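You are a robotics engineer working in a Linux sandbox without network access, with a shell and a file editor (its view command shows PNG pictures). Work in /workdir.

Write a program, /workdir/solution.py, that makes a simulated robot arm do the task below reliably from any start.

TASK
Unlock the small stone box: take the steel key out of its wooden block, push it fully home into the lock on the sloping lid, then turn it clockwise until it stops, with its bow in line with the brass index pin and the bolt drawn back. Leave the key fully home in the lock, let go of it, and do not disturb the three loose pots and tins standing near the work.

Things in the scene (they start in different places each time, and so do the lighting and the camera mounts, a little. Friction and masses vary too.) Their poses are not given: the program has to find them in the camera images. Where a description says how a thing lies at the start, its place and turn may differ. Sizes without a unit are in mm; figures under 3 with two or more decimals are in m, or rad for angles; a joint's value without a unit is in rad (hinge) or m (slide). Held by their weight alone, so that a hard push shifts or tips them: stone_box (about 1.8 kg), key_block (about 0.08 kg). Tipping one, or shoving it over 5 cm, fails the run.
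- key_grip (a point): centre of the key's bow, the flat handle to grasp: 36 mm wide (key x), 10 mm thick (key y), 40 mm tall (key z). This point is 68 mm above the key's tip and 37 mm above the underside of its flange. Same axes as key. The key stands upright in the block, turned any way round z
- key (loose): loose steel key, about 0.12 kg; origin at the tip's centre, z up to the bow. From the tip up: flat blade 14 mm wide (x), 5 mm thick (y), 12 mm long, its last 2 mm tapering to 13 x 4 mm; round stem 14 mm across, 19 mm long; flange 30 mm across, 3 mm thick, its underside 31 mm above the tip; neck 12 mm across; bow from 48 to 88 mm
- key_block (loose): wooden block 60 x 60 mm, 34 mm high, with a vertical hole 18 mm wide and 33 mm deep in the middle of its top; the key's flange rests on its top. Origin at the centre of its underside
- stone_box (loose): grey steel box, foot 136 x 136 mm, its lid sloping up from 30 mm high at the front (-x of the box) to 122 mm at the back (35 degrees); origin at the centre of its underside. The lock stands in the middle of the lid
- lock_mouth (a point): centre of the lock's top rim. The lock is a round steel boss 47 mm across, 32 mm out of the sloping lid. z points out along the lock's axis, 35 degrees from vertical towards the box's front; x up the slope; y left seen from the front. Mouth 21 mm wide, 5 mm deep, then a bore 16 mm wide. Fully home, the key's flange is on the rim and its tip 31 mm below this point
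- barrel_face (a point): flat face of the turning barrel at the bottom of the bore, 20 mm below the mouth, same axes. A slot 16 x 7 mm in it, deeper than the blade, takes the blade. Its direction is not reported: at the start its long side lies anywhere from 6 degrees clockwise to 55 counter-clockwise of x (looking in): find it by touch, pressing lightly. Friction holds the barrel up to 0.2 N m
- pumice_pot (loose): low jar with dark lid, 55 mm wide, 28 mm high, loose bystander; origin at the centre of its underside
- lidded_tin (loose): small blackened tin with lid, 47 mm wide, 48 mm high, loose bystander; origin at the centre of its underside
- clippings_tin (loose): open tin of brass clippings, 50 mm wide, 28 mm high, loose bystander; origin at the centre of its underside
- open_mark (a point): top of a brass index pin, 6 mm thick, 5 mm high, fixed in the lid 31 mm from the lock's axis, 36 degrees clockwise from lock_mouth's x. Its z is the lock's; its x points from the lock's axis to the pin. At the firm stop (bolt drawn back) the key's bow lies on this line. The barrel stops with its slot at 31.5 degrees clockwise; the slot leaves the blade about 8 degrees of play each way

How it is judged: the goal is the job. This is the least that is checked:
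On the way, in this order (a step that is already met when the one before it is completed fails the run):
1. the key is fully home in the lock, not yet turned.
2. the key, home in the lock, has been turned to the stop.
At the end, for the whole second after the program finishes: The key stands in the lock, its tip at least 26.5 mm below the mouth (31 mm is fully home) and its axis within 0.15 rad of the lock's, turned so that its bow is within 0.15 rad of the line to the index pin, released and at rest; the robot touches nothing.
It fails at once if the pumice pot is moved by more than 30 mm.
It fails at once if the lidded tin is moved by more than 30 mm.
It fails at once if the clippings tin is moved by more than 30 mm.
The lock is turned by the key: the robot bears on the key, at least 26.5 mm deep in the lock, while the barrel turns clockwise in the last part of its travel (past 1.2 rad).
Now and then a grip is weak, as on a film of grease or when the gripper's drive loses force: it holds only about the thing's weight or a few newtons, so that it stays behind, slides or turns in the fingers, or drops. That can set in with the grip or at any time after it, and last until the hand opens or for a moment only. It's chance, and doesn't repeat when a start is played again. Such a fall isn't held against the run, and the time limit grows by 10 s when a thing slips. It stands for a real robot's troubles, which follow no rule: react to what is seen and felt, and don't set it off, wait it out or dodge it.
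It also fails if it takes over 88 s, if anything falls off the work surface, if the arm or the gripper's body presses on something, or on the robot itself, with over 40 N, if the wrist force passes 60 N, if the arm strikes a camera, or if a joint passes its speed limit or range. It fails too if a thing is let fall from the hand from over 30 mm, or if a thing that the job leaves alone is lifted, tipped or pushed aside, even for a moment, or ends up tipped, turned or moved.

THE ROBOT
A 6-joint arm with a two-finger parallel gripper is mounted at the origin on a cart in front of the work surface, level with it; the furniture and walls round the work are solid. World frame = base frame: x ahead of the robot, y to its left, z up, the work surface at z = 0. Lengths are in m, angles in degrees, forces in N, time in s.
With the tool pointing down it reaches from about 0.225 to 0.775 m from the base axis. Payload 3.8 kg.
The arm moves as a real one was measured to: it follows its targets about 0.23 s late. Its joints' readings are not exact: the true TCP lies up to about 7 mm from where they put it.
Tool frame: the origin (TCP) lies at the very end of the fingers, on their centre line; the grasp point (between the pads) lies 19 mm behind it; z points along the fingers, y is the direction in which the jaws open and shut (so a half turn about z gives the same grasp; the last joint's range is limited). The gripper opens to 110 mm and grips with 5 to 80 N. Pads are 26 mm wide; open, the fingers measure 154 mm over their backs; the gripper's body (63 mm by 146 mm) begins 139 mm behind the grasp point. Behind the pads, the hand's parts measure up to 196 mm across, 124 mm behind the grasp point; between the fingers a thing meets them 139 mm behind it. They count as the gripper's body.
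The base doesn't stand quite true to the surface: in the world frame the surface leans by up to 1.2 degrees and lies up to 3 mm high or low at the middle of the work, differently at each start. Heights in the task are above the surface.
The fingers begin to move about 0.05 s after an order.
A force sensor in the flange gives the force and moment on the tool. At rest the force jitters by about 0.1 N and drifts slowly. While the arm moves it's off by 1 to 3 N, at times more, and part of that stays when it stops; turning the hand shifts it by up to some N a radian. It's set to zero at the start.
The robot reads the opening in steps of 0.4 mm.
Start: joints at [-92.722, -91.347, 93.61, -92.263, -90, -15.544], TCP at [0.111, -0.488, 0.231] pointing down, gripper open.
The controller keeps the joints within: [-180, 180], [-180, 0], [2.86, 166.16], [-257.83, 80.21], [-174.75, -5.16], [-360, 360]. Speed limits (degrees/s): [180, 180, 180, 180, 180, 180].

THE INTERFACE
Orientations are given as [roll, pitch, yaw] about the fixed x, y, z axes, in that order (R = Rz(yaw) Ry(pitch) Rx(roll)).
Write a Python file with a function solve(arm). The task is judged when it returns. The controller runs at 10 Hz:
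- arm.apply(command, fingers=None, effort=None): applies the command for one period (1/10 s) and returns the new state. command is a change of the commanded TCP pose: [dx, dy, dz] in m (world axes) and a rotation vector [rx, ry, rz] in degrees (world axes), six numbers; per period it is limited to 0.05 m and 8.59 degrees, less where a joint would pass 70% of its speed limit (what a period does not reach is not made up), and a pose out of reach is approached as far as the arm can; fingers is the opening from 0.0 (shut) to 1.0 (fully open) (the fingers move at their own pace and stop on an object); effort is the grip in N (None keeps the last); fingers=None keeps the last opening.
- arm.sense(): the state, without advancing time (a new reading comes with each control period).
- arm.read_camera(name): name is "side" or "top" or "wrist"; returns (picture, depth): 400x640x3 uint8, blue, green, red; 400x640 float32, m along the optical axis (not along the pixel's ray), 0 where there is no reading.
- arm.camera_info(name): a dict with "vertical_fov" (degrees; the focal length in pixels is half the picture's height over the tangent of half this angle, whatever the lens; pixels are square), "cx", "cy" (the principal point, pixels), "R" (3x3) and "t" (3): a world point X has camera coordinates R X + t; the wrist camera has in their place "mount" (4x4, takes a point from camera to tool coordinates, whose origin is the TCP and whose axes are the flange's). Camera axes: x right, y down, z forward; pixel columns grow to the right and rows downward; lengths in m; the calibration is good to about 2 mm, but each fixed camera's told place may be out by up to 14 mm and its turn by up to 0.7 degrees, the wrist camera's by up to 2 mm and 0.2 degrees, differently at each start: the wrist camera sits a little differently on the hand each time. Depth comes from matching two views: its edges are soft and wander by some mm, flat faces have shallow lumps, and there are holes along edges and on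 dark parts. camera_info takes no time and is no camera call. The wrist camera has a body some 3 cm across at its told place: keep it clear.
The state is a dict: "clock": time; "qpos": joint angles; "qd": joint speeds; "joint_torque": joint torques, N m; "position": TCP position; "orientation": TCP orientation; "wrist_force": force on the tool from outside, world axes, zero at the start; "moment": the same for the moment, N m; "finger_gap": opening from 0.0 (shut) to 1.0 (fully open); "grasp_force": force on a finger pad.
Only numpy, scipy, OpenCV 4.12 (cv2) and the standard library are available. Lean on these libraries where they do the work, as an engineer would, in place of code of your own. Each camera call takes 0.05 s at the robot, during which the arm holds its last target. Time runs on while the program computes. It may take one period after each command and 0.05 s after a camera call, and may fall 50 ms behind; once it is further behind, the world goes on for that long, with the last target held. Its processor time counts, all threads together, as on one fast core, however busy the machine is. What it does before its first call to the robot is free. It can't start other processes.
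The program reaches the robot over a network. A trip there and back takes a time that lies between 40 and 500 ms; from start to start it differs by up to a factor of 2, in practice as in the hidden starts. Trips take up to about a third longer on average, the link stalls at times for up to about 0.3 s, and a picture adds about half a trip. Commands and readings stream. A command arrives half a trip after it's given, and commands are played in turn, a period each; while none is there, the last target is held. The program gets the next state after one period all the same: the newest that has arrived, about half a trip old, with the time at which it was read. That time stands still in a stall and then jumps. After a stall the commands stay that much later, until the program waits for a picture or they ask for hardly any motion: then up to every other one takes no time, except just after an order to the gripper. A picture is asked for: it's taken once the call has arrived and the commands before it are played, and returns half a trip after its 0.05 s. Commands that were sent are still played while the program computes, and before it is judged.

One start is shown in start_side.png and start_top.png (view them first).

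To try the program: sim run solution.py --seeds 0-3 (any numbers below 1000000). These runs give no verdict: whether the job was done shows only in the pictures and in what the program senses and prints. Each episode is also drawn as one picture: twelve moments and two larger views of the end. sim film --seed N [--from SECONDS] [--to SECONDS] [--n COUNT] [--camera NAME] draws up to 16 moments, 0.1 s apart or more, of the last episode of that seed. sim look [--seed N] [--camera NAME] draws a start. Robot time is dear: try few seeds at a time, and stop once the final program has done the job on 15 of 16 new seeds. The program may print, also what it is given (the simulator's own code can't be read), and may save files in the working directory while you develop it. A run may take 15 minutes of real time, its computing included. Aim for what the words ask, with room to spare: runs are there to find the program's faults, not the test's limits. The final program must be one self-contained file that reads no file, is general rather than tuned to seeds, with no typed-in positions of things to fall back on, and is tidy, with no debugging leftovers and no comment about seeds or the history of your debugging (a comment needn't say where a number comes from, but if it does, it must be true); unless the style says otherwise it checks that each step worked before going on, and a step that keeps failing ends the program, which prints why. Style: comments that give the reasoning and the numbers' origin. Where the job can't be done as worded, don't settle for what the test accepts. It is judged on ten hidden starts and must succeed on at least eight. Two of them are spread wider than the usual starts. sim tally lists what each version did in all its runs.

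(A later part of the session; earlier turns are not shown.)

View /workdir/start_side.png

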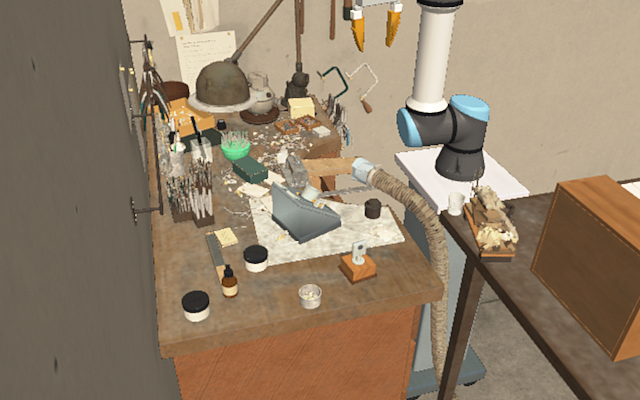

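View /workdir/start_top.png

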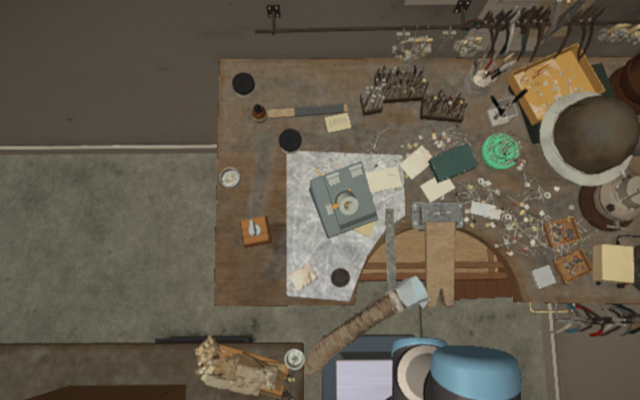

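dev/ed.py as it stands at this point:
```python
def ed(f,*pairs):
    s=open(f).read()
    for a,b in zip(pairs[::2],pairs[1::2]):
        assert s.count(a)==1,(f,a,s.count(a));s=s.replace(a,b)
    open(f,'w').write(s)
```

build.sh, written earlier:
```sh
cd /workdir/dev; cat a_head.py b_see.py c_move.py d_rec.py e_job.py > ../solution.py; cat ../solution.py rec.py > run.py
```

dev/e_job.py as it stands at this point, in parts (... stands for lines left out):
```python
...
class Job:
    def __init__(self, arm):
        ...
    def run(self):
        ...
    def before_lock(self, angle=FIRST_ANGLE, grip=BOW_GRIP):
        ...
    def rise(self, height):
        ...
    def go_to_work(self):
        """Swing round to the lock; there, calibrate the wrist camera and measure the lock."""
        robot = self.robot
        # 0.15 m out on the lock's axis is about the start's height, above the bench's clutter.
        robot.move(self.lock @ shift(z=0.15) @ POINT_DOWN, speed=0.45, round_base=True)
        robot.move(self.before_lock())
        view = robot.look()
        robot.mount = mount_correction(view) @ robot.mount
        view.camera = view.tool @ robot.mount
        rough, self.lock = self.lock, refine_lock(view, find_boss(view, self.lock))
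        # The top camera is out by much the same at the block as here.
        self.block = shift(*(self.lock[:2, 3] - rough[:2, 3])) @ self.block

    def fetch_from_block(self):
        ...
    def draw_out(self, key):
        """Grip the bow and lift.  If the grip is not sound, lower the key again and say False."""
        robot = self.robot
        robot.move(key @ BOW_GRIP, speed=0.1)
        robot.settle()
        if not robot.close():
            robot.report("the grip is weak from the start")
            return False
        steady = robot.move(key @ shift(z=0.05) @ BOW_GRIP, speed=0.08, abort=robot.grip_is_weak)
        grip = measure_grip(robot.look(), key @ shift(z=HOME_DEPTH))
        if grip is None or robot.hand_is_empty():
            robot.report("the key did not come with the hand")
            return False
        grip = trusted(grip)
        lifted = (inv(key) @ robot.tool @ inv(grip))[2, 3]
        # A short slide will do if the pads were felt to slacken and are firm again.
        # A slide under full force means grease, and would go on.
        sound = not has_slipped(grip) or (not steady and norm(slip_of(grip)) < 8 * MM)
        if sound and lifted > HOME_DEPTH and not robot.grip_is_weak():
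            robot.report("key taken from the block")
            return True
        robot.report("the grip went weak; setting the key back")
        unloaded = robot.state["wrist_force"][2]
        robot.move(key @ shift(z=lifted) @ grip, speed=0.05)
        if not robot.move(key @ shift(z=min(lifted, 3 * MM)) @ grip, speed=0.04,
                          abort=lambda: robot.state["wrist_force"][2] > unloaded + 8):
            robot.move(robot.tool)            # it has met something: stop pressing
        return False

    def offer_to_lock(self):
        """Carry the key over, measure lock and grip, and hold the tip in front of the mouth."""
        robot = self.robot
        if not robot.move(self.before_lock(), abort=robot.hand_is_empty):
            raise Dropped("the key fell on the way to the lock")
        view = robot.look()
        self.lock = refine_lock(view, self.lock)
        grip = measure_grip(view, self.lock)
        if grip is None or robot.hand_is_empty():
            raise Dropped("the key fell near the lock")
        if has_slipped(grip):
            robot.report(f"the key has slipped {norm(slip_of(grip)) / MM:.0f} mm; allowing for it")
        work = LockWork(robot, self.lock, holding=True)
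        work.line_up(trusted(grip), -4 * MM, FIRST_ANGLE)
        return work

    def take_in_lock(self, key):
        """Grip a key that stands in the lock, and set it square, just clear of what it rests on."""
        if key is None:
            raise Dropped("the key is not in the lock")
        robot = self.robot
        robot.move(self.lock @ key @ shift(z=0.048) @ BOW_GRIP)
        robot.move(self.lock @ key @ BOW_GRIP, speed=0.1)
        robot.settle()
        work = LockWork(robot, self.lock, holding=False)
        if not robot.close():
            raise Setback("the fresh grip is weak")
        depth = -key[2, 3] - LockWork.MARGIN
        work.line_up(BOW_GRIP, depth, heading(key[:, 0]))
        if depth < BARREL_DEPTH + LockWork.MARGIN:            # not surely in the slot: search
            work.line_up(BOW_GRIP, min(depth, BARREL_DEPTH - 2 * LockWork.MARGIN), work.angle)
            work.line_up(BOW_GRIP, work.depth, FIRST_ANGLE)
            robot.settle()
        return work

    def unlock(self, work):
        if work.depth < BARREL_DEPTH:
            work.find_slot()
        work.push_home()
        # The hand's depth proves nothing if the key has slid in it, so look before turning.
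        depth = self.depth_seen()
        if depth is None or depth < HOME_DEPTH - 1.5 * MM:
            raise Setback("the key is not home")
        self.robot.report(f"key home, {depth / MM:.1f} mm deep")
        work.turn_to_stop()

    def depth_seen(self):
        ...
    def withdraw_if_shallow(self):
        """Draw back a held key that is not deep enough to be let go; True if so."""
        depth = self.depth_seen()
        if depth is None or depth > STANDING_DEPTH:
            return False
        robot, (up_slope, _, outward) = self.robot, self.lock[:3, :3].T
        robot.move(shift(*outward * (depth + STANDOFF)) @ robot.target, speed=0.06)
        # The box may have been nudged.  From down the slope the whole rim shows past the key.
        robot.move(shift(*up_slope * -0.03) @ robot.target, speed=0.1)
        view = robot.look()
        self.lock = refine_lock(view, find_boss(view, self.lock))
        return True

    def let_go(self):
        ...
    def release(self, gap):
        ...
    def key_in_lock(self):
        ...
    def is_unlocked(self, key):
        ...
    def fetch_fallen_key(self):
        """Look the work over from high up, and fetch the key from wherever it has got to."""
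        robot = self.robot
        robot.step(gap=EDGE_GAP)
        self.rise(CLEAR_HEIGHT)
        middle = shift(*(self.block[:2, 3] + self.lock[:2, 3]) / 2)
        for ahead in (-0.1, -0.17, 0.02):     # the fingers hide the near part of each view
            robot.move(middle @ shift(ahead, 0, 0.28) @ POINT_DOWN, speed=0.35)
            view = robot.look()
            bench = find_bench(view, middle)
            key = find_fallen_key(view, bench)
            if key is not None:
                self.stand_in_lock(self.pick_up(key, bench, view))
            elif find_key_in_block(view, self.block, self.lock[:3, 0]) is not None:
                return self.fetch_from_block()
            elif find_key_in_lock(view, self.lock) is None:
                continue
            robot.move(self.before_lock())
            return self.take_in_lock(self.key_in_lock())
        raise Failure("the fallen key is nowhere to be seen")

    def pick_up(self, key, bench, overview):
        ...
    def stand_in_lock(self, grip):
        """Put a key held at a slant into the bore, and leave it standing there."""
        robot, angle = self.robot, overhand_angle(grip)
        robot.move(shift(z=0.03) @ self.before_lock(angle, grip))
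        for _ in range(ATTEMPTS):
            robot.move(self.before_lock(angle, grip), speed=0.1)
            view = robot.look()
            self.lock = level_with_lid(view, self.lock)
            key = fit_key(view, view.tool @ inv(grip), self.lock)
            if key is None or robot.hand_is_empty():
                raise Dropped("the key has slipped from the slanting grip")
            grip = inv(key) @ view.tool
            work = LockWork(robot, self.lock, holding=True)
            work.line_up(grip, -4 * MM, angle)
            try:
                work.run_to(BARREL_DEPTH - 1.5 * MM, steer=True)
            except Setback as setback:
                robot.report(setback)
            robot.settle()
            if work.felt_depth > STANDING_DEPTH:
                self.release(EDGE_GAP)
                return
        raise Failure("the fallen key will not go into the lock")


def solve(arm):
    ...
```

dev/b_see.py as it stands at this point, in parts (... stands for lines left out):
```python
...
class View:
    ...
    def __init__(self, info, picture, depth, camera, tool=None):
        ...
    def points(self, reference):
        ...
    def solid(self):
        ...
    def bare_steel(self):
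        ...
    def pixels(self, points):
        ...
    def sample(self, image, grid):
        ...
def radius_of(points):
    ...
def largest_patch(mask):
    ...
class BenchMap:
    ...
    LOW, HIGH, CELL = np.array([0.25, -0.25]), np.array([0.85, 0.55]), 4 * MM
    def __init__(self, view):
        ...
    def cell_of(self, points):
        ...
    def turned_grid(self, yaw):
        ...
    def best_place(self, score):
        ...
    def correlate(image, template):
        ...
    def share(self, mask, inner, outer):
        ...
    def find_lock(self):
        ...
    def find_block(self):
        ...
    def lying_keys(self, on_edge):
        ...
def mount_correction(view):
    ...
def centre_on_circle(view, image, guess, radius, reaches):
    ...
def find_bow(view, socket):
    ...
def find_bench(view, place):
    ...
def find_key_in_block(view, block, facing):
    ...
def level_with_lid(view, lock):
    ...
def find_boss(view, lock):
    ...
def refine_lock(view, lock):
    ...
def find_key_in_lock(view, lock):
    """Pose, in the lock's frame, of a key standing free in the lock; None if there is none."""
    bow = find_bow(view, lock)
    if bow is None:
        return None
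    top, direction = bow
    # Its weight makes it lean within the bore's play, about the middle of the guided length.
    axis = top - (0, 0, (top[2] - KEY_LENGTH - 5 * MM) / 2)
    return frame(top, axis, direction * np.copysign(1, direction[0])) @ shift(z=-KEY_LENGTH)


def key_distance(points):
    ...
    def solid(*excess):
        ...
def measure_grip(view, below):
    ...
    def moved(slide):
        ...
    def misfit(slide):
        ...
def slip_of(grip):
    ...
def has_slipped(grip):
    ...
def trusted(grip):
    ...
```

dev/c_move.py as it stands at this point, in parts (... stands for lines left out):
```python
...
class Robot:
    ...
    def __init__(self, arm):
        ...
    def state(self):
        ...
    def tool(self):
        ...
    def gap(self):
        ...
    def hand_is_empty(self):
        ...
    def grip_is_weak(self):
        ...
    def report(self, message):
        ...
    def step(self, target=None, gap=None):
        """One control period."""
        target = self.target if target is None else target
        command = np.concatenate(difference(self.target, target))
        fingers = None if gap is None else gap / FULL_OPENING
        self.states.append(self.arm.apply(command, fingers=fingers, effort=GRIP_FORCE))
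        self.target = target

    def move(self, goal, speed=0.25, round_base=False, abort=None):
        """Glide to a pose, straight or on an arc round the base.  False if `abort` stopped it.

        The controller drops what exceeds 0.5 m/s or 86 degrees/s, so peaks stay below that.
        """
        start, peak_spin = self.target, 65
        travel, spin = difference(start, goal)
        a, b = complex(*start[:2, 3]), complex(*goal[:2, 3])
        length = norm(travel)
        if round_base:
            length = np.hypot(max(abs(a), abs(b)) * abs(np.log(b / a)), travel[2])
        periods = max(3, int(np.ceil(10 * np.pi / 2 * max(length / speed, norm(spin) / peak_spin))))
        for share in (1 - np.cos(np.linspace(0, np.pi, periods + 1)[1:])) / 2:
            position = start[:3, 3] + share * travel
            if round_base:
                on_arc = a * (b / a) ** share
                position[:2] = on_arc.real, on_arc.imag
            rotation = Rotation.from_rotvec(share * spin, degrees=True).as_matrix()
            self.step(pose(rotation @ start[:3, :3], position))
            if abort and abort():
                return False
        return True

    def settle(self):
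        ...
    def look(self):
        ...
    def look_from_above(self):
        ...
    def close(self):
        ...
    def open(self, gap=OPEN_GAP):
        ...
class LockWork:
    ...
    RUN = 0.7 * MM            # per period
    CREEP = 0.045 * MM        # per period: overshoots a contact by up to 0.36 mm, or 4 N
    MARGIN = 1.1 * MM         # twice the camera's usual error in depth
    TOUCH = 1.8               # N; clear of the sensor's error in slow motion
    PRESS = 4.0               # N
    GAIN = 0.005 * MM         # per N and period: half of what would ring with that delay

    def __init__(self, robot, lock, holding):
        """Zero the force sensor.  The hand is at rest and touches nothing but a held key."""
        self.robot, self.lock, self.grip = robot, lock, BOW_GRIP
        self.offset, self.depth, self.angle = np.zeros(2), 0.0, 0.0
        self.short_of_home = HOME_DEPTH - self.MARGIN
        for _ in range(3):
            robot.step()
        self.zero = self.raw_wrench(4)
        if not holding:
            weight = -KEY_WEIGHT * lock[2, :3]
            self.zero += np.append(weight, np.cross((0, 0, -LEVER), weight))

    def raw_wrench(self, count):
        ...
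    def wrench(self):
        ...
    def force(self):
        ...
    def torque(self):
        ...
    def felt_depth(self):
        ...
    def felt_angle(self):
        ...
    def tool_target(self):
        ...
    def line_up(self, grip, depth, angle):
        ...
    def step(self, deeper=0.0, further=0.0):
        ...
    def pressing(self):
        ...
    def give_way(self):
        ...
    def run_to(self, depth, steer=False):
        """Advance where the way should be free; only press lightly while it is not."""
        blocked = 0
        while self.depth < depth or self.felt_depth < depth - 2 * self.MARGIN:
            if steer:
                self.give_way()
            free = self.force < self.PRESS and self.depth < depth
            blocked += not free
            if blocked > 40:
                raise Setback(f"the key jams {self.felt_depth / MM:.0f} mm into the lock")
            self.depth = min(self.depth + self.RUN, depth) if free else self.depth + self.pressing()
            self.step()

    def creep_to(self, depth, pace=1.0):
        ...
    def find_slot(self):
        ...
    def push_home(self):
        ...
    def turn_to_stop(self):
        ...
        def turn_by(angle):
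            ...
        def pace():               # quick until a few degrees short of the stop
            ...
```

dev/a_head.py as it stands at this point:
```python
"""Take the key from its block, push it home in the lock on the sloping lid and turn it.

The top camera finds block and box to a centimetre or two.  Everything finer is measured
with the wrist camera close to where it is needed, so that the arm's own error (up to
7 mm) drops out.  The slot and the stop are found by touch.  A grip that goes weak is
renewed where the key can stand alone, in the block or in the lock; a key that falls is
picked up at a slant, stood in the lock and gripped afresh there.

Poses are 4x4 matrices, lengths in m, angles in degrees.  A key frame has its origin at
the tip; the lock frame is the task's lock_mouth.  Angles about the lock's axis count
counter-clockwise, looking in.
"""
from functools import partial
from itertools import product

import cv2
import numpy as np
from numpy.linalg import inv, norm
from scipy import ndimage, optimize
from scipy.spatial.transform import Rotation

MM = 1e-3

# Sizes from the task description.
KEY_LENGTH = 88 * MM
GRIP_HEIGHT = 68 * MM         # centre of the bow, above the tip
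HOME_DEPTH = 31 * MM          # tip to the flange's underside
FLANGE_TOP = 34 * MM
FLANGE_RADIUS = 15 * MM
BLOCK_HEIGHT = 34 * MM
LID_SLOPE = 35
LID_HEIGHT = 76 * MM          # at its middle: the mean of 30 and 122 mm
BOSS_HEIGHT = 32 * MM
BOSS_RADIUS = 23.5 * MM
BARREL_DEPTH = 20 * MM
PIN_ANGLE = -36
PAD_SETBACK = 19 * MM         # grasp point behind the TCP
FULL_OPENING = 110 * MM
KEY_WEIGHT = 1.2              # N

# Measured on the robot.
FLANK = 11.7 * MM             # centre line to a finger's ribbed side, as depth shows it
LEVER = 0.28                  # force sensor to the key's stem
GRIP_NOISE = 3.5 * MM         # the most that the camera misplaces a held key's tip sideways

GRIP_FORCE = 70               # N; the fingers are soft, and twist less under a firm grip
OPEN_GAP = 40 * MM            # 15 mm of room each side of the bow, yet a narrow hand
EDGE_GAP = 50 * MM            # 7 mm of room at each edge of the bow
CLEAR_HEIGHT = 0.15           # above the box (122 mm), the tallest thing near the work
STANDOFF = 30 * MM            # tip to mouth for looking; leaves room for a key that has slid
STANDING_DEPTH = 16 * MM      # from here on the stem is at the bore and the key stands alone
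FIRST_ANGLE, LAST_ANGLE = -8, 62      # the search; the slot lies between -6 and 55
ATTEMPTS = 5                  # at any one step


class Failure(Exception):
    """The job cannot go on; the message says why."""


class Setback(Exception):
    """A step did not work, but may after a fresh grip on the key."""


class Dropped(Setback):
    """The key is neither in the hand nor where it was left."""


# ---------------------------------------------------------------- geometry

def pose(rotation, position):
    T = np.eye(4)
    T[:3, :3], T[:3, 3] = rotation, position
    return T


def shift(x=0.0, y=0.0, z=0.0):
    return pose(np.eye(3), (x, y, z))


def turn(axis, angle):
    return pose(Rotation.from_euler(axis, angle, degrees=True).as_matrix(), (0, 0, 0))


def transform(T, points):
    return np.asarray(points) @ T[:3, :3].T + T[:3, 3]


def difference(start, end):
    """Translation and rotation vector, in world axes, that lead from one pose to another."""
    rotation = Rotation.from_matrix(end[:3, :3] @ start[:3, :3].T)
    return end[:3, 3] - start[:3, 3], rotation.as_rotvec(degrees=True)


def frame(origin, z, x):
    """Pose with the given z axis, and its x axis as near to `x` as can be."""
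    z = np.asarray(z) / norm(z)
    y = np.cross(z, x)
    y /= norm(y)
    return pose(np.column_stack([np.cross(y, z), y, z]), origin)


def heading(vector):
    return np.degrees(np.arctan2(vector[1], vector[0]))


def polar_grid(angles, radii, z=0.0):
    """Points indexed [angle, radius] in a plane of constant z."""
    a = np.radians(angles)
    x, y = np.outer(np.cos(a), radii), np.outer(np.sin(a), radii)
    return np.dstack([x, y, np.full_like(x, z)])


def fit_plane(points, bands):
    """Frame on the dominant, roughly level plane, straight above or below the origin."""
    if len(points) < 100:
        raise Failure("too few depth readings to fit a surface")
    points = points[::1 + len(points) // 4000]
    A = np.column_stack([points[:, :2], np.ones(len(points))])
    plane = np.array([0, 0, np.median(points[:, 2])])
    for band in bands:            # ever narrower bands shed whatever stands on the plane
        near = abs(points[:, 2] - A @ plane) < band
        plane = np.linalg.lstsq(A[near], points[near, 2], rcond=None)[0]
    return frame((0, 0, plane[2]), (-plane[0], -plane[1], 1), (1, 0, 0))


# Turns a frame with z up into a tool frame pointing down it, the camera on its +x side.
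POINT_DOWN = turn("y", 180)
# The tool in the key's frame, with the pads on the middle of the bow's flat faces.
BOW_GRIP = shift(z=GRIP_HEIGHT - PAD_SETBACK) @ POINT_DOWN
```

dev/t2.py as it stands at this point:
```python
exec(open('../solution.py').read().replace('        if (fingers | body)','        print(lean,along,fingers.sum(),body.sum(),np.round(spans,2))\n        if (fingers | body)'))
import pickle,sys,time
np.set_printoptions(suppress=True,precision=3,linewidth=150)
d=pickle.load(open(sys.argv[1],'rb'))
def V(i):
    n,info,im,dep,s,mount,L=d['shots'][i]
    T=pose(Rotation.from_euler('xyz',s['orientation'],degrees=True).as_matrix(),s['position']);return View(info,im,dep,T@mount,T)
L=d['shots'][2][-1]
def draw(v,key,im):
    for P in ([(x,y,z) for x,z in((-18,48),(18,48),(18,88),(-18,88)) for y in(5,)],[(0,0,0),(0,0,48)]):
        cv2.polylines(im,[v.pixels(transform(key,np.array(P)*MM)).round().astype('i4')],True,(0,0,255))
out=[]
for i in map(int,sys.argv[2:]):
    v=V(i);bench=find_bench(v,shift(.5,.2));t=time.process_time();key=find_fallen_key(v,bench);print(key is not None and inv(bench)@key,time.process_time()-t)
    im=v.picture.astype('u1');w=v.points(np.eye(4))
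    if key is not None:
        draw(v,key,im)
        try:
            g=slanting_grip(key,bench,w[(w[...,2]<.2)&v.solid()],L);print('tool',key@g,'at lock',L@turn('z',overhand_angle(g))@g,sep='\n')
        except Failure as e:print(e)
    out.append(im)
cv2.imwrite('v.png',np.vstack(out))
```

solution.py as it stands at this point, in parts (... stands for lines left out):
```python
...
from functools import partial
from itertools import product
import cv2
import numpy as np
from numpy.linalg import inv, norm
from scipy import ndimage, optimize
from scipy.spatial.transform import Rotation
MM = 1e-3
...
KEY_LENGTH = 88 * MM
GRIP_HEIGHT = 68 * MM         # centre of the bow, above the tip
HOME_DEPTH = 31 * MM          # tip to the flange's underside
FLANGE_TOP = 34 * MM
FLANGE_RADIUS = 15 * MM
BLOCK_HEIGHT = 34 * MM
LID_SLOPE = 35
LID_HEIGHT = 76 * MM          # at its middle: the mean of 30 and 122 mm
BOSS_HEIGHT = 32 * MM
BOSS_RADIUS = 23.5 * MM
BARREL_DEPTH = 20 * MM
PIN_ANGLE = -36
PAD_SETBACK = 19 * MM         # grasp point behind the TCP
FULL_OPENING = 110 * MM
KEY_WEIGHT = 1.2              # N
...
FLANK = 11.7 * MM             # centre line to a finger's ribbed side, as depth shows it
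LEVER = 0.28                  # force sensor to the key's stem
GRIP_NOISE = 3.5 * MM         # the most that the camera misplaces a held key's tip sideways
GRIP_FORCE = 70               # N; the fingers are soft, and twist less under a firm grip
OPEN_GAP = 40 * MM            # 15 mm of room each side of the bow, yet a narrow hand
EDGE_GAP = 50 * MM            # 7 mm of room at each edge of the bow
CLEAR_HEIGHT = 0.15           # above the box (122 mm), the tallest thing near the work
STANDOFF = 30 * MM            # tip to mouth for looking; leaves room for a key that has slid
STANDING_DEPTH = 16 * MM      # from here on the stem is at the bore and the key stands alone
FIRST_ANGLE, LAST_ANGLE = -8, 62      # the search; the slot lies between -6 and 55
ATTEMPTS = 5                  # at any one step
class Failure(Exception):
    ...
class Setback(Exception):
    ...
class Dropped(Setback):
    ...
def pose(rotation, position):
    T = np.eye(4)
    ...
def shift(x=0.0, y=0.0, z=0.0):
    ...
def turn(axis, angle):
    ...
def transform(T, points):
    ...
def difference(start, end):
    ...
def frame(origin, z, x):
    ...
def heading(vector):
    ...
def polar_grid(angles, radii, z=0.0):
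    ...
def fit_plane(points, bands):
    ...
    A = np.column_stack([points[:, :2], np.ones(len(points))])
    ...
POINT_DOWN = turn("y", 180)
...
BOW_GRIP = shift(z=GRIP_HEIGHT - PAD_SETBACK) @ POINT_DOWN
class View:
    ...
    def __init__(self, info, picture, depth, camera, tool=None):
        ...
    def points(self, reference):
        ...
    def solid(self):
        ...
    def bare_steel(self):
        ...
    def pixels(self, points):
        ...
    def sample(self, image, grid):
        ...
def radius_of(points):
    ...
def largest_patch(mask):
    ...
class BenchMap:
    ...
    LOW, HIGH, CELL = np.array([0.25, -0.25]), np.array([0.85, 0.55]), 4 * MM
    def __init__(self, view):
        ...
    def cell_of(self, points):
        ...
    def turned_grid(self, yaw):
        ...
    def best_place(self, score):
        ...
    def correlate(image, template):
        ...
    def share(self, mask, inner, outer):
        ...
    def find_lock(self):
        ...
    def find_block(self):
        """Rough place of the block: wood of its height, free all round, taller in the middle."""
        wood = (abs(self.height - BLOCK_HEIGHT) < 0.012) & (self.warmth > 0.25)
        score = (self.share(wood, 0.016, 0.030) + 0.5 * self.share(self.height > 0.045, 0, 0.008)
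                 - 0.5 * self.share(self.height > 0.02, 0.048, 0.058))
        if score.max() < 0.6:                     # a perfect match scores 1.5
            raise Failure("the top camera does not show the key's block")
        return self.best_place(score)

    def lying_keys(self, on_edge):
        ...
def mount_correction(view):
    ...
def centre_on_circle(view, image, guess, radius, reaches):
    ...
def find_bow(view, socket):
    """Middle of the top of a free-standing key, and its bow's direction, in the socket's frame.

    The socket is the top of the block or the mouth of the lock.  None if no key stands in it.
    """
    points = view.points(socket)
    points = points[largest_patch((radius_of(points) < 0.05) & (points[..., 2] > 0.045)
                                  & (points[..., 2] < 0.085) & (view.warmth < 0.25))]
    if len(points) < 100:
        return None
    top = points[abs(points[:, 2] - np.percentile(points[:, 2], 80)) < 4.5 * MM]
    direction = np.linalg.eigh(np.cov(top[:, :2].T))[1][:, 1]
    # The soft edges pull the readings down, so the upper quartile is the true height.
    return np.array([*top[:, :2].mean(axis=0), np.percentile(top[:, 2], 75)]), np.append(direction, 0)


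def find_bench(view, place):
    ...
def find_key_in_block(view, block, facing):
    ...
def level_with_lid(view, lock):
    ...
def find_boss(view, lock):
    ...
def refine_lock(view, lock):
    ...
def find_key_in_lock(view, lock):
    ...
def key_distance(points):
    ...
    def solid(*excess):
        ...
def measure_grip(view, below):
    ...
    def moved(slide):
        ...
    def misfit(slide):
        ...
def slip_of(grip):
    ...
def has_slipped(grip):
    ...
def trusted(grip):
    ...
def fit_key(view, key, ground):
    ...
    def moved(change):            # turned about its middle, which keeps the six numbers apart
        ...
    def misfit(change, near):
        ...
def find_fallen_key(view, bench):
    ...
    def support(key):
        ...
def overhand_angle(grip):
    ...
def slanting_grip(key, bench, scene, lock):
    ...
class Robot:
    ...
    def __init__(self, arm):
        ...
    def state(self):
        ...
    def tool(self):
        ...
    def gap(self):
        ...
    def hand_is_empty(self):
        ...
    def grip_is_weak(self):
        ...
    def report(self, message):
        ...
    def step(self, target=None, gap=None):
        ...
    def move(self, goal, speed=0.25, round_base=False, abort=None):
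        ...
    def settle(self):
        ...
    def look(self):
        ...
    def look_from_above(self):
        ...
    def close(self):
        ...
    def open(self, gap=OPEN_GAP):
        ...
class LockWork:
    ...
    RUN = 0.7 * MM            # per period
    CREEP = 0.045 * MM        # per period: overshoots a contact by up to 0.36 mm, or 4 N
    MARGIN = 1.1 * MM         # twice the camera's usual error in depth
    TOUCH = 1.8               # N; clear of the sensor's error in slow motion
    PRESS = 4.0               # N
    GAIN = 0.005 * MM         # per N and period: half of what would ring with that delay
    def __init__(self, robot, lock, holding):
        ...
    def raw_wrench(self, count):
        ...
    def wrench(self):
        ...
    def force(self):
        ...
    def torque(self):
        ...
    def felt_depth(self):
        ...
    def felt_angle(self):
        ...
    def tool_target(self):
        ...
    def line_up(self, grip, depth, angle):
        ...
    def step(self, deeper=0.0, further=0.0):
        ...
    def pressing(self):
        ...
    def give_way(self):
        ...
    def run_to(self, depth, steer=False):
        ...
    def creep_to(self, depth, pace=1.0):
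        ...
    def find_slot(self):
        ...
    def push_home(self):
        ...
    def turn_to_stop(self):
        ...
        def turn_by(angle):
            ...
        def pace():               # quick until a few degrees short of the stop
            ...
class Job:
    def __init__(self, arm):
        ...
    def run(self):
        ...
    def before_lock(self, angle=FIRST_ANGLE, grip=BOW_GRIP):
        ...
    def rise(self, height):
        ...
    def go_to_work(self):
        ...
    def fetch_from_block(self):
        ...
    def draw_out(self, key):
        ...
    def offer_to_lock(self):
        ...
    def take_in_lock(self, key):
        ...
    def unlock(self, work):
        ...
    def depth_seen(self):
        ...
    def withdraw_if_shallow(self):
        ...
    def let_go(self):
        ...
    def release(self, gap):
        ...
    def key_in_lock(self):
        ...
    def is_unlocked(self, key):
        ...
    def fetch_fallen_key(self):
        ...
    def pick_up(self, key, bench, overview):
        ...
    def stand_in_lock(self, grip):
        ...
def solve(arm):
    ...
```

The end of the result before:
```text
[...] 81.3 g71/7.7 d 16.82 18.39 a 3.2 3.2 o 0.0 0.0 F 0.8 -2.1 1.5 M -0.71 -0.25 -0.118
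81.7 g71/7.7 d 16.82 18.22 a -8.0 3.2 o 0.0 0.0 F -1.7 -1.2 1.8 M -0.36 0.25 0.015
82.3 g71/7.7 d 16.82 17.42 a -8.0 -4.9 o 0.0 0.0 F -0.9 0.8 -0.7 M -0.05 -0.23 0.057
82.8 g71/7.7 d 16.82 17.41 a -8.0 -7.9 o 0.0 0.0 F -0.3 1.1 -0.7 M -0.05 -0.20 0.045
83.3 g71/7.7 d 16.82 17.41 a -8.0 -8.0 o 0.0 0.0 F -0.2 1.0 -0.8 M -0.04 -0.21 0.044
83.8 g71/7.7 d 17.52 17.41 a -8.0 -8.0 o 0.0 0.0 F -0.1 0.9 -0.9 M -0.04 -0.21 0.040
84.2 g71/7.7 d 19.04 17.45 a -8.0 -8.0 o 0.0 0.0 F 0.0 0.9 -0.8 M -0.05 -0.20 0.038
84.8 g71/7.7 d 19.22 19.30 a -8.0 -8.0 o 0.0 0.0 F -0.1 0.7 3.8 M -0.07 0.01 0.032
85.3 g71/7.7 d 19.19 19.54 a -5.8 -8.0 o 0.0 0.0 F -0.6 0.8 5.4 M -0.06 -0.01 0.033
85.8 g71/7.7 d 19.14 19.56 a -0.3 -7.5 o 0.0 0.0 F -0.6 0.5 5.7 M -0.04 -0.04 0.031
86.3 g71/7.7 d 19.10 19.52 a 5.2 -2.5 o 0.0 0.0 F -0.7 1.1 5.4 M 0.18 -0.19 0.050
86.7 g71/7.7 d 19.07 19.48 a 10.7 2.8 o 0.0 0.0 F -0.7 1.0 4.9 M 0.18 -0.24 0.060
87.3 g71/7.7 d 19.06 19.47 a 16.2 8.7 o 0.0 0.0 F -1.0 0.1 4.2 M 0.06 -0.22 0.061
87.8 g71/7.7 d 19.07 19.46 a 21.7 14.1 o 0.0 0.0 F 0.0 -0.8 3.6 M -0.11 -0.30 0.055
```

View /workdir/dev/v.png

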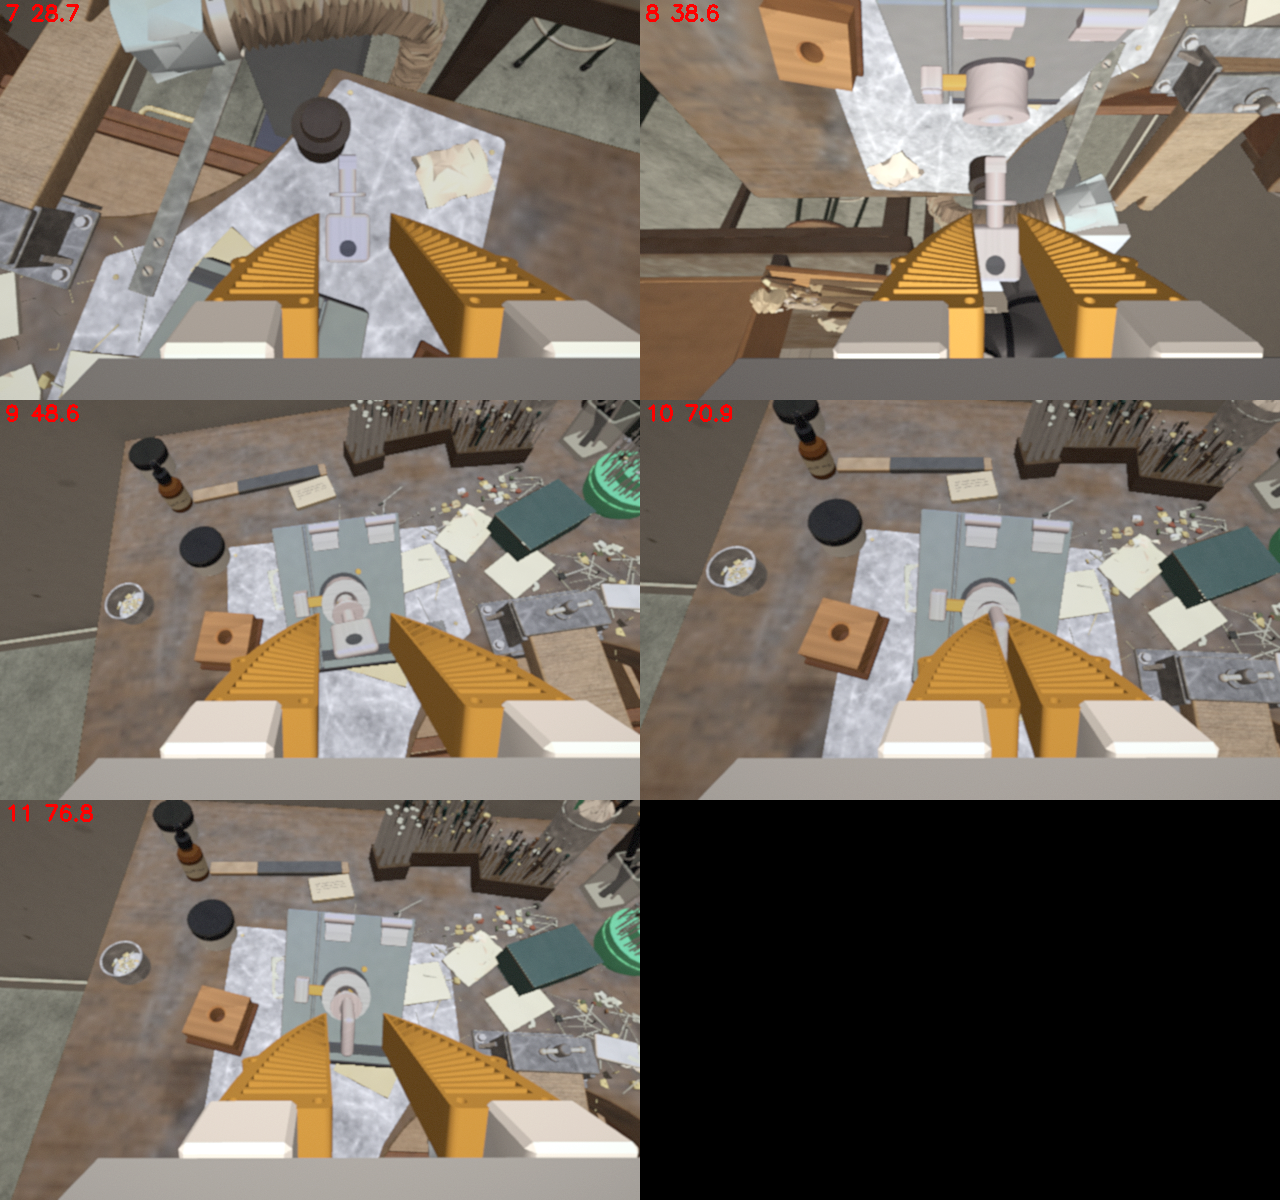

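```bash
cd /workdir/dev; python3 - <<'E'
from ed import ed
s=open('e_job.py').read()
a=s.index('        work = LockWork(robot, self.lock, holding=False)');b=s.index('    def unlock')
s=s[:a]+'''        if not robot.close():
            raise Setback("the fresh grip is weak")
        depth, angle = -key[2, 3], heading(key[:, 0])
        in_slot = depth > BARREL_DEPTH + 3 * MM
        depth = depth - 1 * MM if in_slot else min(depth, BARREL_DEPTH) - 2 * MM
        # Slowly: in a quick tilt the joints lag unequally and the tip strays by some mm.
        robot.move(self.lock @ shift(z=-depth) @ turn("z", angle) @ BOW_GRIP, peak_spin=14)
        if not in_slot:
            angle = FIRST_ANGLE
            robot.move(self.lock @ shift(z=-depth) @ turn("z", angle) @ BOW_GRIP)
        view = robot.look()
        self.lock = refine_lock(view, self.lock)
        grip = measure_grip(view, self.lock)
        if grip is None:
            raise Setback("the fresh grip missed the key")
        # The bore has centred the tip better than the camera can; the bow shows any slant.
        tip, bow = transform(BOW_GRIP @ inv(grip), [(0, 0, 0), (0, 0, GRIP_HEIGHT)])
        tip[0] = 0
        work = LockWork(robot, self.lock)
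        work.line_up(inv(frame(tip, bow - tip, (1, 0, 0))) @ BOW_GRIP, depth, angle)
        return work

'''+s[b:]
open('e_job.py','w').write(s.replace(', holding=True',''))
ed('e_job.py','''            key = find_fallen_key(view, bench)
            if key is not None:
                self.stand_in_lock(self.pick_up(key, bench, view))
''','''            key, angle = find_fallen_key(view, bench), 0
            if key is not None:
                angle = self.stand_in_lock(self.pick_up(key, bench, view))
''','''            robot.move(self.before_lock())
            return''','''            robot.move(self.before_lock((angle + 135) % 180 - 135))       # the bow has two like ends
            return''','''                self.release(EDGE_GAP)
                return''','''                self.release(EDGE_GAP)
                return angle''','and leave it standing there."""','leave it standing, and return its turn."""')
ed('b_see.py','''    return frame(top, axis, direction * np.copysign(1, direction[0])) @ shift(z=-KEY_LENGTH)''',
'''    facing = (inv(lock) @ view.tool @ POINT_DOWN)[:3, 0]      # the lesser turn for the hand
    return frame(top, axis, direction * np.copysign(1, direction @ facing)) @ shift(z=-KEY_LENGTH)''')
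ed('c_move.py','lock, holding):','lock):','''        if not holding:
            weight = -KEY_WEIGHT * lock[2, :3]
            self.zero += np.append(weight, np.cross((0, 0, -LEVER), weight))
''','','The hand is at rest and touches nothing but a held key.','The hand is at rest, and the key in it bears on nothing.',
'speed=0.25, round_base','speed=0.25, peak_spin=65, round_base','start, peak_spin = self.target, 65','start = self.target','speed=0.06)','speed=0.06, peak_spin=14)',
'blocked > 40','blocked > 30')
ed('a_head.py','KEY_WEIGHT = 1.2              # N\n','')
E
cat > f_weak.py <<'E'
def FAULT(s,fingers,effort):
    m=s.mem;w=s.work
    if fingers:m['on']=False
    if w is not None and hasattr(w,'zero'):
        if 'a' not in m and w.depth>19 and w.angle>-5:m['a']=m['on']=True
        if 'b' not in m and w.depth>29 and w.angle<-15:m['b']=m['on']=True
    return fingers,(5 if m.get('on') else effort)
E
sh build.sh; cat run.py f_drop.py > drop.py; cat run.py f_weak.py > weak.py; cd ..; sim run dev/drop.py --seeds 6;  sim run dev/weak.py --seeds 7
```

```text
seed 6: stopped at 88.00 s: out of time (88.0 s, 0.79 s of it while the program computed)
  peaks (forces smoothed over 0.04 s; joint_speed as a share of its limit): {'wrist_N': 5.7, 'joint_speed': 0.55}
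  printed:
          grip [ 0.9 -0.3] -1.3
     15.2 s  key taken from the block
          grip None None
     19.0 s  the key fell near the lock
     31.2 s  fallen key picked up
          grip [1.  0.1] -2.0
     58.5 s  the grip went weak in the lock
          grip [0.5 0.3] -1.7
          grip [ 1.6 -0.6] -5.0
     79.5 s  slot found near 40 degrees
          grip [-0.5 -0.3] -3.4
     84.8 s  key home, 31.2 mm deep
          /workdir/dev/r_219875759.pkl lowforce [44.2] [60.4] 69 box moved [ 0.9 -0.6 -2.7]
seed 6 drawn, picture: /workdir/pics/film_19_6.png
1 run
seed 7: ran (55.97 s, 0.41 s of it while the program computed)
  peaks (forces smoothed over 0.04 s; joint_speed as a share of its limit): {'wrist_N': 6.46, 'joint_speed': 0.4}
  printed:
          grip [-1.3 -5.2] 0.3
     14.5 s  the grip went weak; setting the key back
          grip [-1.  -0.3] 0.1
     20.9 s  key taken from the block
          grip [ 0.8 -0.3] -1.4
     39.3 s  slot found near 44 degrees
          grip [-3.3 -0. ] 1.7
     44.2 s  key home, 31.5 mm deep
     49.8 s  stop felt with the hand at -53 degrees: 0.35 N m, against 0.25 while turning
     54.5 s  key let go 29.9 mm deep, leaning 4.5 degrees, its bow +3.1 degrees from the pin
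    The box is unlocked.
          /workdir/dev/r_219968364.pkl lowforce [13.1] [15.5] 20 box moved [0.5 1.1 0.1]
seed 7 drawn, picture: /workdir/pics/film_20_7.png
1 run
```

```bash
cd /workdir/dev; python3 - <<'E'
from ed import ed
ed('e_job.py','''        if not robot.close():
            raise Setback("the fresh grip is weak")
        depth, angle''','''        depth, angle''','''        # Slowly: in a quick tilt the joints lag unequally and the tip strays by some mm.
        robot.move(self.lock @ shift(z=-depth) @ turn("z", angle) @ BOW_GRIP, peak_spin=14)
        if not in_slot:
            angle = FIRST_ANGLE
            robot.move(self.lock @ shift(z=-depth) @ turn("z", angle) @ BOW_GRIP)
''','''        square = self.lock @ shift(z=-depth)
        # Slowly, for in a quick tilt the tip strays by some mm and nudges the box.
        sound = robot.close() and robot.move(square @ turn("z", angle) @ BOW_GRIP, peak_spin=14,
                                             abort=robot.grip_is_weak)
        if sound and not in_slot:
            angle = FIRST_ANGLE
            sound = robot.move(square @ turn("z", angle) @ BOW_GRIP, abort=robot.grip_is_weak)
        if not sound:
            raise Setback("the fresh grip is weak")
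''')
ed('f_weak.py',"return fingers,(5 if m.get('on') else effort)","return (0.,5) if m.get('on') else (fingers,effort)")
E
sh build.sh; cat run.py f_weak.py > weak.py; cd ..; sim run dev/weak.py --seeds 11; sed -n '/^# -* moving/,$p' solution.py | head -270; wc -l solution.py; awk 'length>105' solution.py
```

```text
seed 11: ran (45.12 s, 0.51 s of it while the program computed)
  peaks (forces smoothed over 0.04 s; joint_speed as a share of its limit): {'wrist_N': 5.9, 'joint_speed': 0.45}
  printed:
          grip [-0.6 -0.1] 0.1
     15.7 s  key taken from the block
          grip [-0.5 -0.2] -0.2
     30.7 s  slot found near 10 degrees
          grip [-2.8  0.2] 1.7
     34.5 s  key home, 31.3 mm deep
     38.8 s  stop felt with the hand at -52 degrees: 0.34 N m, against 0.24 while turning
     43.6 s  key let go 29.6 mm deep, leaning 4.4 degrees, its bow +2.9 degrees from the pin
    The box is unlocked.
          /workdir/dev/r_220054815.pkl lowforce [13.1] [13.1] 1 box moved [ 0.2  0.5 -0.2]
seed 11 drawn, picture: /workdir/pics/film_21_11.png
1 run
# ---------------------------------------------------------------- moving

class Robot:
    """The arm, driven by absolute tool poses."""

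    def __init__(self, arm):
        self.arm = arm
        self.states = [arm.sense()]
        self.target = self.tool
        self.mount = arm.camera_info("wrist")["mount"]

    @property
    def state(self):
        return self.states[-1]

    @property
    def tool(self):
        rotation = Rotation.from_euler("xyz", self.state["orientation"], degrees=True)
        return pose(rotation.as_matrix(), self.state["position"])

    @property
    def gap(self):
        return self.state["finger_gap"] * FULL_OPENING

    def hand_is_empty(self):
        return self.gap < 3 * MM              # on the 10 mm bow the soft pads read about 7.5

    def grip_is_weak(self):
        return self.state["grasp_force"] < 0.7 * GRIP_FORCE or self.hand_is_empty()

    def report(self, message):
        print(f"{self.state['clock']:5.1f} s  {message}")

    def step(self, target=None, gap=None):
        """One control period."""
        target = self.target if target is None else target
        command = np.concatenate(difference(self.target, target))
        fingers = None if gap is None else gap / FULL_OPENING
        self.states.append(self.arm.apply(command, fingers=fingers, effort=GRIP_FORCE))
        self.target = target

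    def move(self, goal, speed=0.25, peak_spin=65, round_base=False, abort=None):
        """Glide to a pose, straight or on an arc round the base.  False if `abort` stopped it.

        The controller drops what exceeds 0.5 m/s or 86 degrees/s, so peaks stay below that.
        """
        start = self.target
        travel, spin = difference(start, goal)
        a, b = complex(*start[:2, 3]), complex(*goal[:2, 3])
        length = norm(travel)
        if round_base:
            length = np.hypot(max(abs(a), abs(b)) * abs(np.log(b / a)), travel[2])
        periods = max(3, int(np.ceil(10 * np.pi / 2 * max(length / speed, norm(spin) / peak_spin))))
        for share in (1 - np.cos(np.linspace(0, np.pi, periods + 1)[1:])) / 2:
            position = start[:3, 3] + share * travel
            if round_base:
                on_arc = a * (b / a) ** share
                position[:2] = on_arc.real, on_arc.imag
            rotation = Rotation.from_rotvec(share * spin, degrees=True).as_matrix()
            self.step(pose(rotation @ start[:3, :3], position))
            if abort and abort():
                return False
        return True

    def settle(self):
        """Wait until the readings, however late, show the arm at rest at its target."""
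        goal = self.target
        for _ in range(2):
            for _ in range(20):
                self.step()
                travel, spin = difference(self.tool, goal)
                still = max(abs(state["qd"]).max() for state in self.states[-2:]) < 0.4
                if still and norm(travel) < 1.5 * MM and norm(spin) < 0.4:
                    return
            if norm(travel) < 4 * MM and norm(spin) < 1:      # only held off by a contact
                return
            self.target = self.tool           # the controller cut a step short: make it up
            self.move(goal, speed=0.1)
        raise Failure("the arm cannot reach its target")

    def look(self):
        self.settle()
        picture, depth = self.arm.read_camera("wrist")
        self.states.append(self.arm.sense())
        return View(self.arm.camera_info("wrist"), picture, depth, self.tool @ self.mount, self.tool)

    def look_from_above(self):
        info = self.arm.camera_info("top")
        return View(info, *self.arm.read_camera("top"), inv(pose(info["R"], info["t"])))

    def close(self):
        """Shut the fingers; True once they press on something."""
        for _ in range(18):
            self.step(gap=0)
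            if self.state["grasp_force"] > 0.9 * GRIP_FORCE:
                break
        return not self.grip_is_weak()

    def open(self, gap=OPEN_GAP):
        for _ in range(30):
            self.step(gap=gap)
            if self.gap > gap - 3 * MM:
                return
        raise Failure("the fingers do not open")


# ---------------------------------------------------------------- feeling

class LockWork:
    """Works the held key along and about the lock's axis, by touch.

    The box starts to slide at about 10 N along the axis, the contact is about 12 N/mm
    stiff, and a command takes up to 0.8 s to show in the readings.  So the key runs only
    to just short of where the camera puts a surface, and creeps from there.
    """
    RUN = 0.7 * MM            # per period
    CREEP = 0.045 * MM        # per period: overshoots a contact by up to 0.36 mm, or 4 N
    MARGIN = 1.1 * MM         # twice the camera's usual error in depth
    TOUCH = 1.8               # N; clear of the sensor's error in slow motion
    PRESS = 4.0               # N
    GAIN = 0.005 * MM         # per N and period: half of what would ring with that delay

    def __init__(self, robot, lock):
        """Zero the force sensor.  The hand is at rest, and the key in it bears on nothing."""
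        self.robot, self.lock, self.grip = robot, lock, BOW_GRIP
        self.offset, self.depth, self.angle = np.zeros(2), 0.0, 0.0
        self.short_of_home = HOME_DEPTH - self.MARGIN
        for _ in range(3):
            robot.step()
        self.zero = self.raw_wrench(4)

    def raw_wrench(self, count):
        axes = self.lock[:3, :3]
        return np.median([np.append(state["wrist_force"] @ axes, state["moment"] @ axes)
                          for state in self.robot.states[-count:]], axis=0)

    @property
    def wrench(self):
        return self.raw_wrench(3) - self.zero

    @property
    def force(self):
        """With which the lock pushes the key out."""
        return self.wrench[2]

    @property
    def torque(self):
        """With which the lock resists a clockwise turn."""
        return self.wrench[5]

    @property
    def felt_depth(self):
        return -(inv(self.lock) @ self.robot.tool @ inv(self.grip))[2, 3]

    @property
    def felt_angle(self):
        return heading((inv(self.lock) @ self.robot.tool @ inv(self.grip))[:, 0])

    def tool_target(self):
        return self.lock @ shift(*self.offset, -self.depth) @ turn("z", self.angle) @ self.grip

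    def line_up(self, grip, depth, angle):
        self.grip, self.depth, self.angle = grip, depth, angle
        self.robot.move(self.tool_target(), speed=0.06, peak_spin=14)

    def step(self, deeper=0.0, further=0.0):
        self.depth += deeper
        self.angle += further
        self.robot.step(self.tool_target())
        # Less deep than this, the safest place for a slipping key is further in.
        if self.robot.grip_is_weak() and self.felt_depth > STANDING_DEPTH + self.MARGIN:
            raise Setback("the grip went weak in the lock")

    def pressing(self):
        """The step in depth that keeps up a light pressure."""
        return np.clip(self.GAIN * (self.PRESS - self.force), -self.CREEP, self.CREEP)

    def give_way(self):
        """Let the mouth's cone and the bore steer the key.

        The moment shows side forces far more finely than the force does.  Turning the hand
        shifts its zero, so this is of use only on the way in, before any turning.
        """
        side = np.array([-self.wrench[4], self.wrench[3]]) / LEVER
        self.offset += 0.02 * MM * (side - np.clip(side, -0.6, 0.6))

    def run_to(self, depth, steer=False):
        """Advance where the way should be free; only press lightly while it is not."""
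        blocked = 0
        while self.depth < depth or self.felt_depth < depth - 2 * self.MARGIN:
            if steer:
                self.give_way()
            free = self.force < self.PRESS and self.depth < depth
            blocked += not free
            if blocked > 30:
                raise Setback(f"the key jams {self.felt_depth / MM:.0f} mm into the lock")
            self.depth = min(self.depth + self.RUN, depth) if free else self.depth + self.pressing()
            self.step()

    def creep_to(self, depth, pace=1.0):
        """True if the key touches something before it gets to this depth."""
        for _ in range(150):
            if self.force > self.TOUCH:
                return True
            if self.felt_depth > depth:
                return False
            self.step(deeper=pace * self.CREEP)
        raise Setback("the key does not advance")

    def find_slot(self):
        """Press on the barrel's face and turn until the blade drops into the slot.

        The search goes counter-clockwise, so that it can never unlock a key not yet home.
        """
        self.run_to(BARREL_DEPTH - self.MARGIN, steer=self.depth < 0)
        face, dropped_at, pace = BARREL_DEPTH, self.angle, 1.0
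        while self.creep_to(face + self.MARGIN, pace):
            if pace == 1.0:                   # the first touch places the rim better than the camera
                self.short_of_home = self.felt_depth + HOME_DEPTH - BARREL_DEPTH - 0.4 * MM
            face, pace = self.felt_depth, 2.0
            for _ in range(4):                # let the pressure build up
                self.step(deeper=self.pressing())
            while self.force > 0.7 * self.TOUCH:
                if self.felt_angle > LAST_ANGLE or self.depth > BARREL_DEPTH + 4 * MM:
                    raise Setback("the blade did not find the slot")
                self.step(deeper=self.pressing(), further=1.1)
                dropped_at = self.felt_angle
        # The tapered tip, 13 x 4 mm, drops into the 7 mm slot up to 13 degrees early:
        # going on by nearly that leaves the blade near the middle of its play.
        for further in np.full(4, (dropped_at + 11 - self.angle) / 4):
            self.step(deeper=self.CREEP, further=further)
        self.robot.report(f"slot found near {self.angle:.0f} degrees")

    def push_home(self):
        self.run_to(self.short_of_home)
        firm = 0
        for _ in range(100):
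            # Rubbing in the bore can pass for a touch; only the rim stands a full press.
            firm = firm + 1 if self.force > 0.8 * self.PRESS else 0
            if firm == 4:
                return
            if self.felt_depth > HOME_DEPTH + 2 * self.MARGIN:
                break
            self.step(deeper=self.pressing() if firm else self.CREEP)
        raise Setback("the flange was not felt on the rim")

    def turn_to_stop(self):
        """Turn clockwise until the torque rises above the barrel's friction, then ease off.

        The key meets the stop at -39.5 degrees (31.5 and 8 of play).  The hand gets there
        later, for the fingers twist by about 4 degrees for every 0.1 N m.
        """
        seated = self.depth

        def turn_by(angle):
            depth = np.clip(self.depth + self.pressing(), seated - 0.7 * MM, seated + 1.5 * MM)
            self.step(deeper=depth - self.depth, further=angle)

        def pace():               # quick until a few degrees short of the stop
            return np.clip(self.angle + 38 + 30 * np.clip(self.torque, 0, 0.25), 0.4, 3.0)

        running = []
        while self.felt_angle > -38 or len(running) < 3:
            if self.torque > 0.55 or self.angle < -60:        # friction is 0.2 N m or so
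                raise Setback("the key sticks short of the stop")
            turn_by(-pace())
            running.append(self.torque)
        friction = np.median(running[-3:])
        while self.torque < max(friction + 0.1, 0.3):
            if self.angle < -62:
1116 solution.py
```

```bash
cd /workdir/dev; python3 - <<'E'
from ed import ed
ed('c_move.py','''        # Less deep than this, the safest place for a slipping key is further in.
        if self.robot.grip_is_weak() and self.felt_depth > STANDING_DEPTH + self.MARGIN:
            raise Setback("the grip went weak in the lock")
''','''        if self.robot.grip_is_weak():
            # Until it can stand alone, the safest place for a slipping key is further in.
            if self.felt_depth > STANDING_DEPTH + self.MARGIN:
                raise Setback("the grip went weak in the lock")
        elif self.robot.grip_is_weak(since=self.first_reading):
            raise Setback("the grip slackened, and the key may have moved in it")
''','''    def grip_is_weak(self):
        return self.state["grasp_force"] < 0.7 * GRIP_FORCE or self.hand_is_empty()
''','''    def grip_is_weak(self, since=-1):
        """Now, or in any reading from the given one on."""
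        least = min(state["grasp_force"] for state in self.states[since:])
        return least < 0.7 * GRIP_FORCE or self.hand_is_empty()
''','''        for _ in range(3):
            robot.step()
''','''        self.first_reading = len(robot.states)
        for _ in range(3):
            robot.step()
''','''half of what would ring with that delay''','''low enough not to ring with that delay''')
ed('b_see.py','radius_of(points) < 0.05) & (points[..., 2] > 0.045)','radius_of(points) < 0.042) & (points[..., 2] > 0.045)')
ed('f_weak.py','>19','>.019','>29','>.029')
E
sh build.sh; cat run.py f_weak.py > weak.py; wc -l ?_*.py b2*; cat > t3.py <<'E'
exec(open('../solution.py').read().replace("        if score.max() < 0.6","        s2=score.copy();i,j=np.unravel_index(score.argmax(),score.shape);s2[max(i-12,0):i+12,j-12:j+12]=0;print('block %.2f next %.2f wood %.2f'%(score.max(),s2.max(),np.median(self.warmth[i-6:i+7,j-6:j+7])),end=' ')\n        if score.max() < 0.6"))
import pickle,glob
for f in sorted(glob.glob('r_*.pkl')):
    d=pickle.load(open(f,'rb'));n,info,im,dep=d['shots'][0][:4];BenchMap(View(info,im,dep,inv(pose(info['R'],info['t'])))).find_block()
    for n,info,im,dep,s,mount,L in d['shots']:
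        if s['grasp_force']>60:
            v=View(info,im,dep,mount,np.eye(4));P=v.points(np.eye(4));k=(abs(P[...,0]+10)<8)&(abs(P[...,1])<2)&(abs(P[...,2]+20)<21);k2=(abs(P[...,0]+12)<3)&(abs(P[...,1])>10)&(abs(P[...,2]+40)<30)
            print('steel',np.percentile(v.warmth[k],[50,90]).round(2),'finger',np.percentile(v.warmth[k2],5).round(2));break
E
python3 t3.py; cd ..; sim run dev/weak.py --seeds 12
```

```text
  130 a_head.py
  343 b_see.py
  285 c_move.py
    0 d_rec.py
  287 e_job.py
    6 f_drop.py
    7 f_weak.py
   77 b2_fallen.py
 1135 total
block 1.31 next 0.82 wood 0.45 seed 12: ran (95.73 s, 0.71 s of it while the program computed)
  peaks (forces smoothed over 0.04 s; joint_speed as a share of its limit): {'wrist_N': 6.95, 'joint_speed': 0.38}
  printed:
          grip [ 0.1 -6.7] -0.5
     16.1 s  the grip went weak; setting the key back
          grip [ 0.2 -0.6] -0.7
     24.1 s  key taken from the block
          grip [ 0.1 -0.6] -0.8
     38.3 s  the grip went weak in the lock
          grip [-0.1 -0.2] -2.7
          grip [ 0.4 -1. ] -3.8
     60.5 s  slot found near 35 degrees
          grip [-1.1 -1. ] -2.9
     65.7 s  key home, 31.6 mm deep
     67.8 s  the grip went weak in the lock
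          grip [-0.5 -1. ] -2.8
          grip [-0.4 -0.6] -2.1
          grip [ 0.2 -0.5] -2.4
     85.3 s  key home, 31.9 mm deep
     89.1 s  stop felt with the hand at -52 degrees: 0.31 N m, against 0.20 while turning
     94.1 s  key let go 30.0 mm deep, leaning 4.2 degrees, its bow +3.3 degrees from the pin
    The box is unlocked.
          /workdir/dev/r_220249308.pkl lowforce [18.5] [70.3] 35 box moved [0.6 0.6 0.1]
seed 12 drawn, picture: /workdir/pics/film_22_12.png
1 run
Traceback (most recent call last):
  File "/workdir/dev/t3.py", line 8, in <module>
    print('steel',np.percentile(v.warmth[k],[50,90]).round(2),'finger',np.percentile(v.warmth[k2],5).round(2));break
                  ~~~~~~~~~~~~~^^^^^^^^^^^^^^^^^^^^^
IndexError: index -1 is out of bounds for axis 0 with size 0
```

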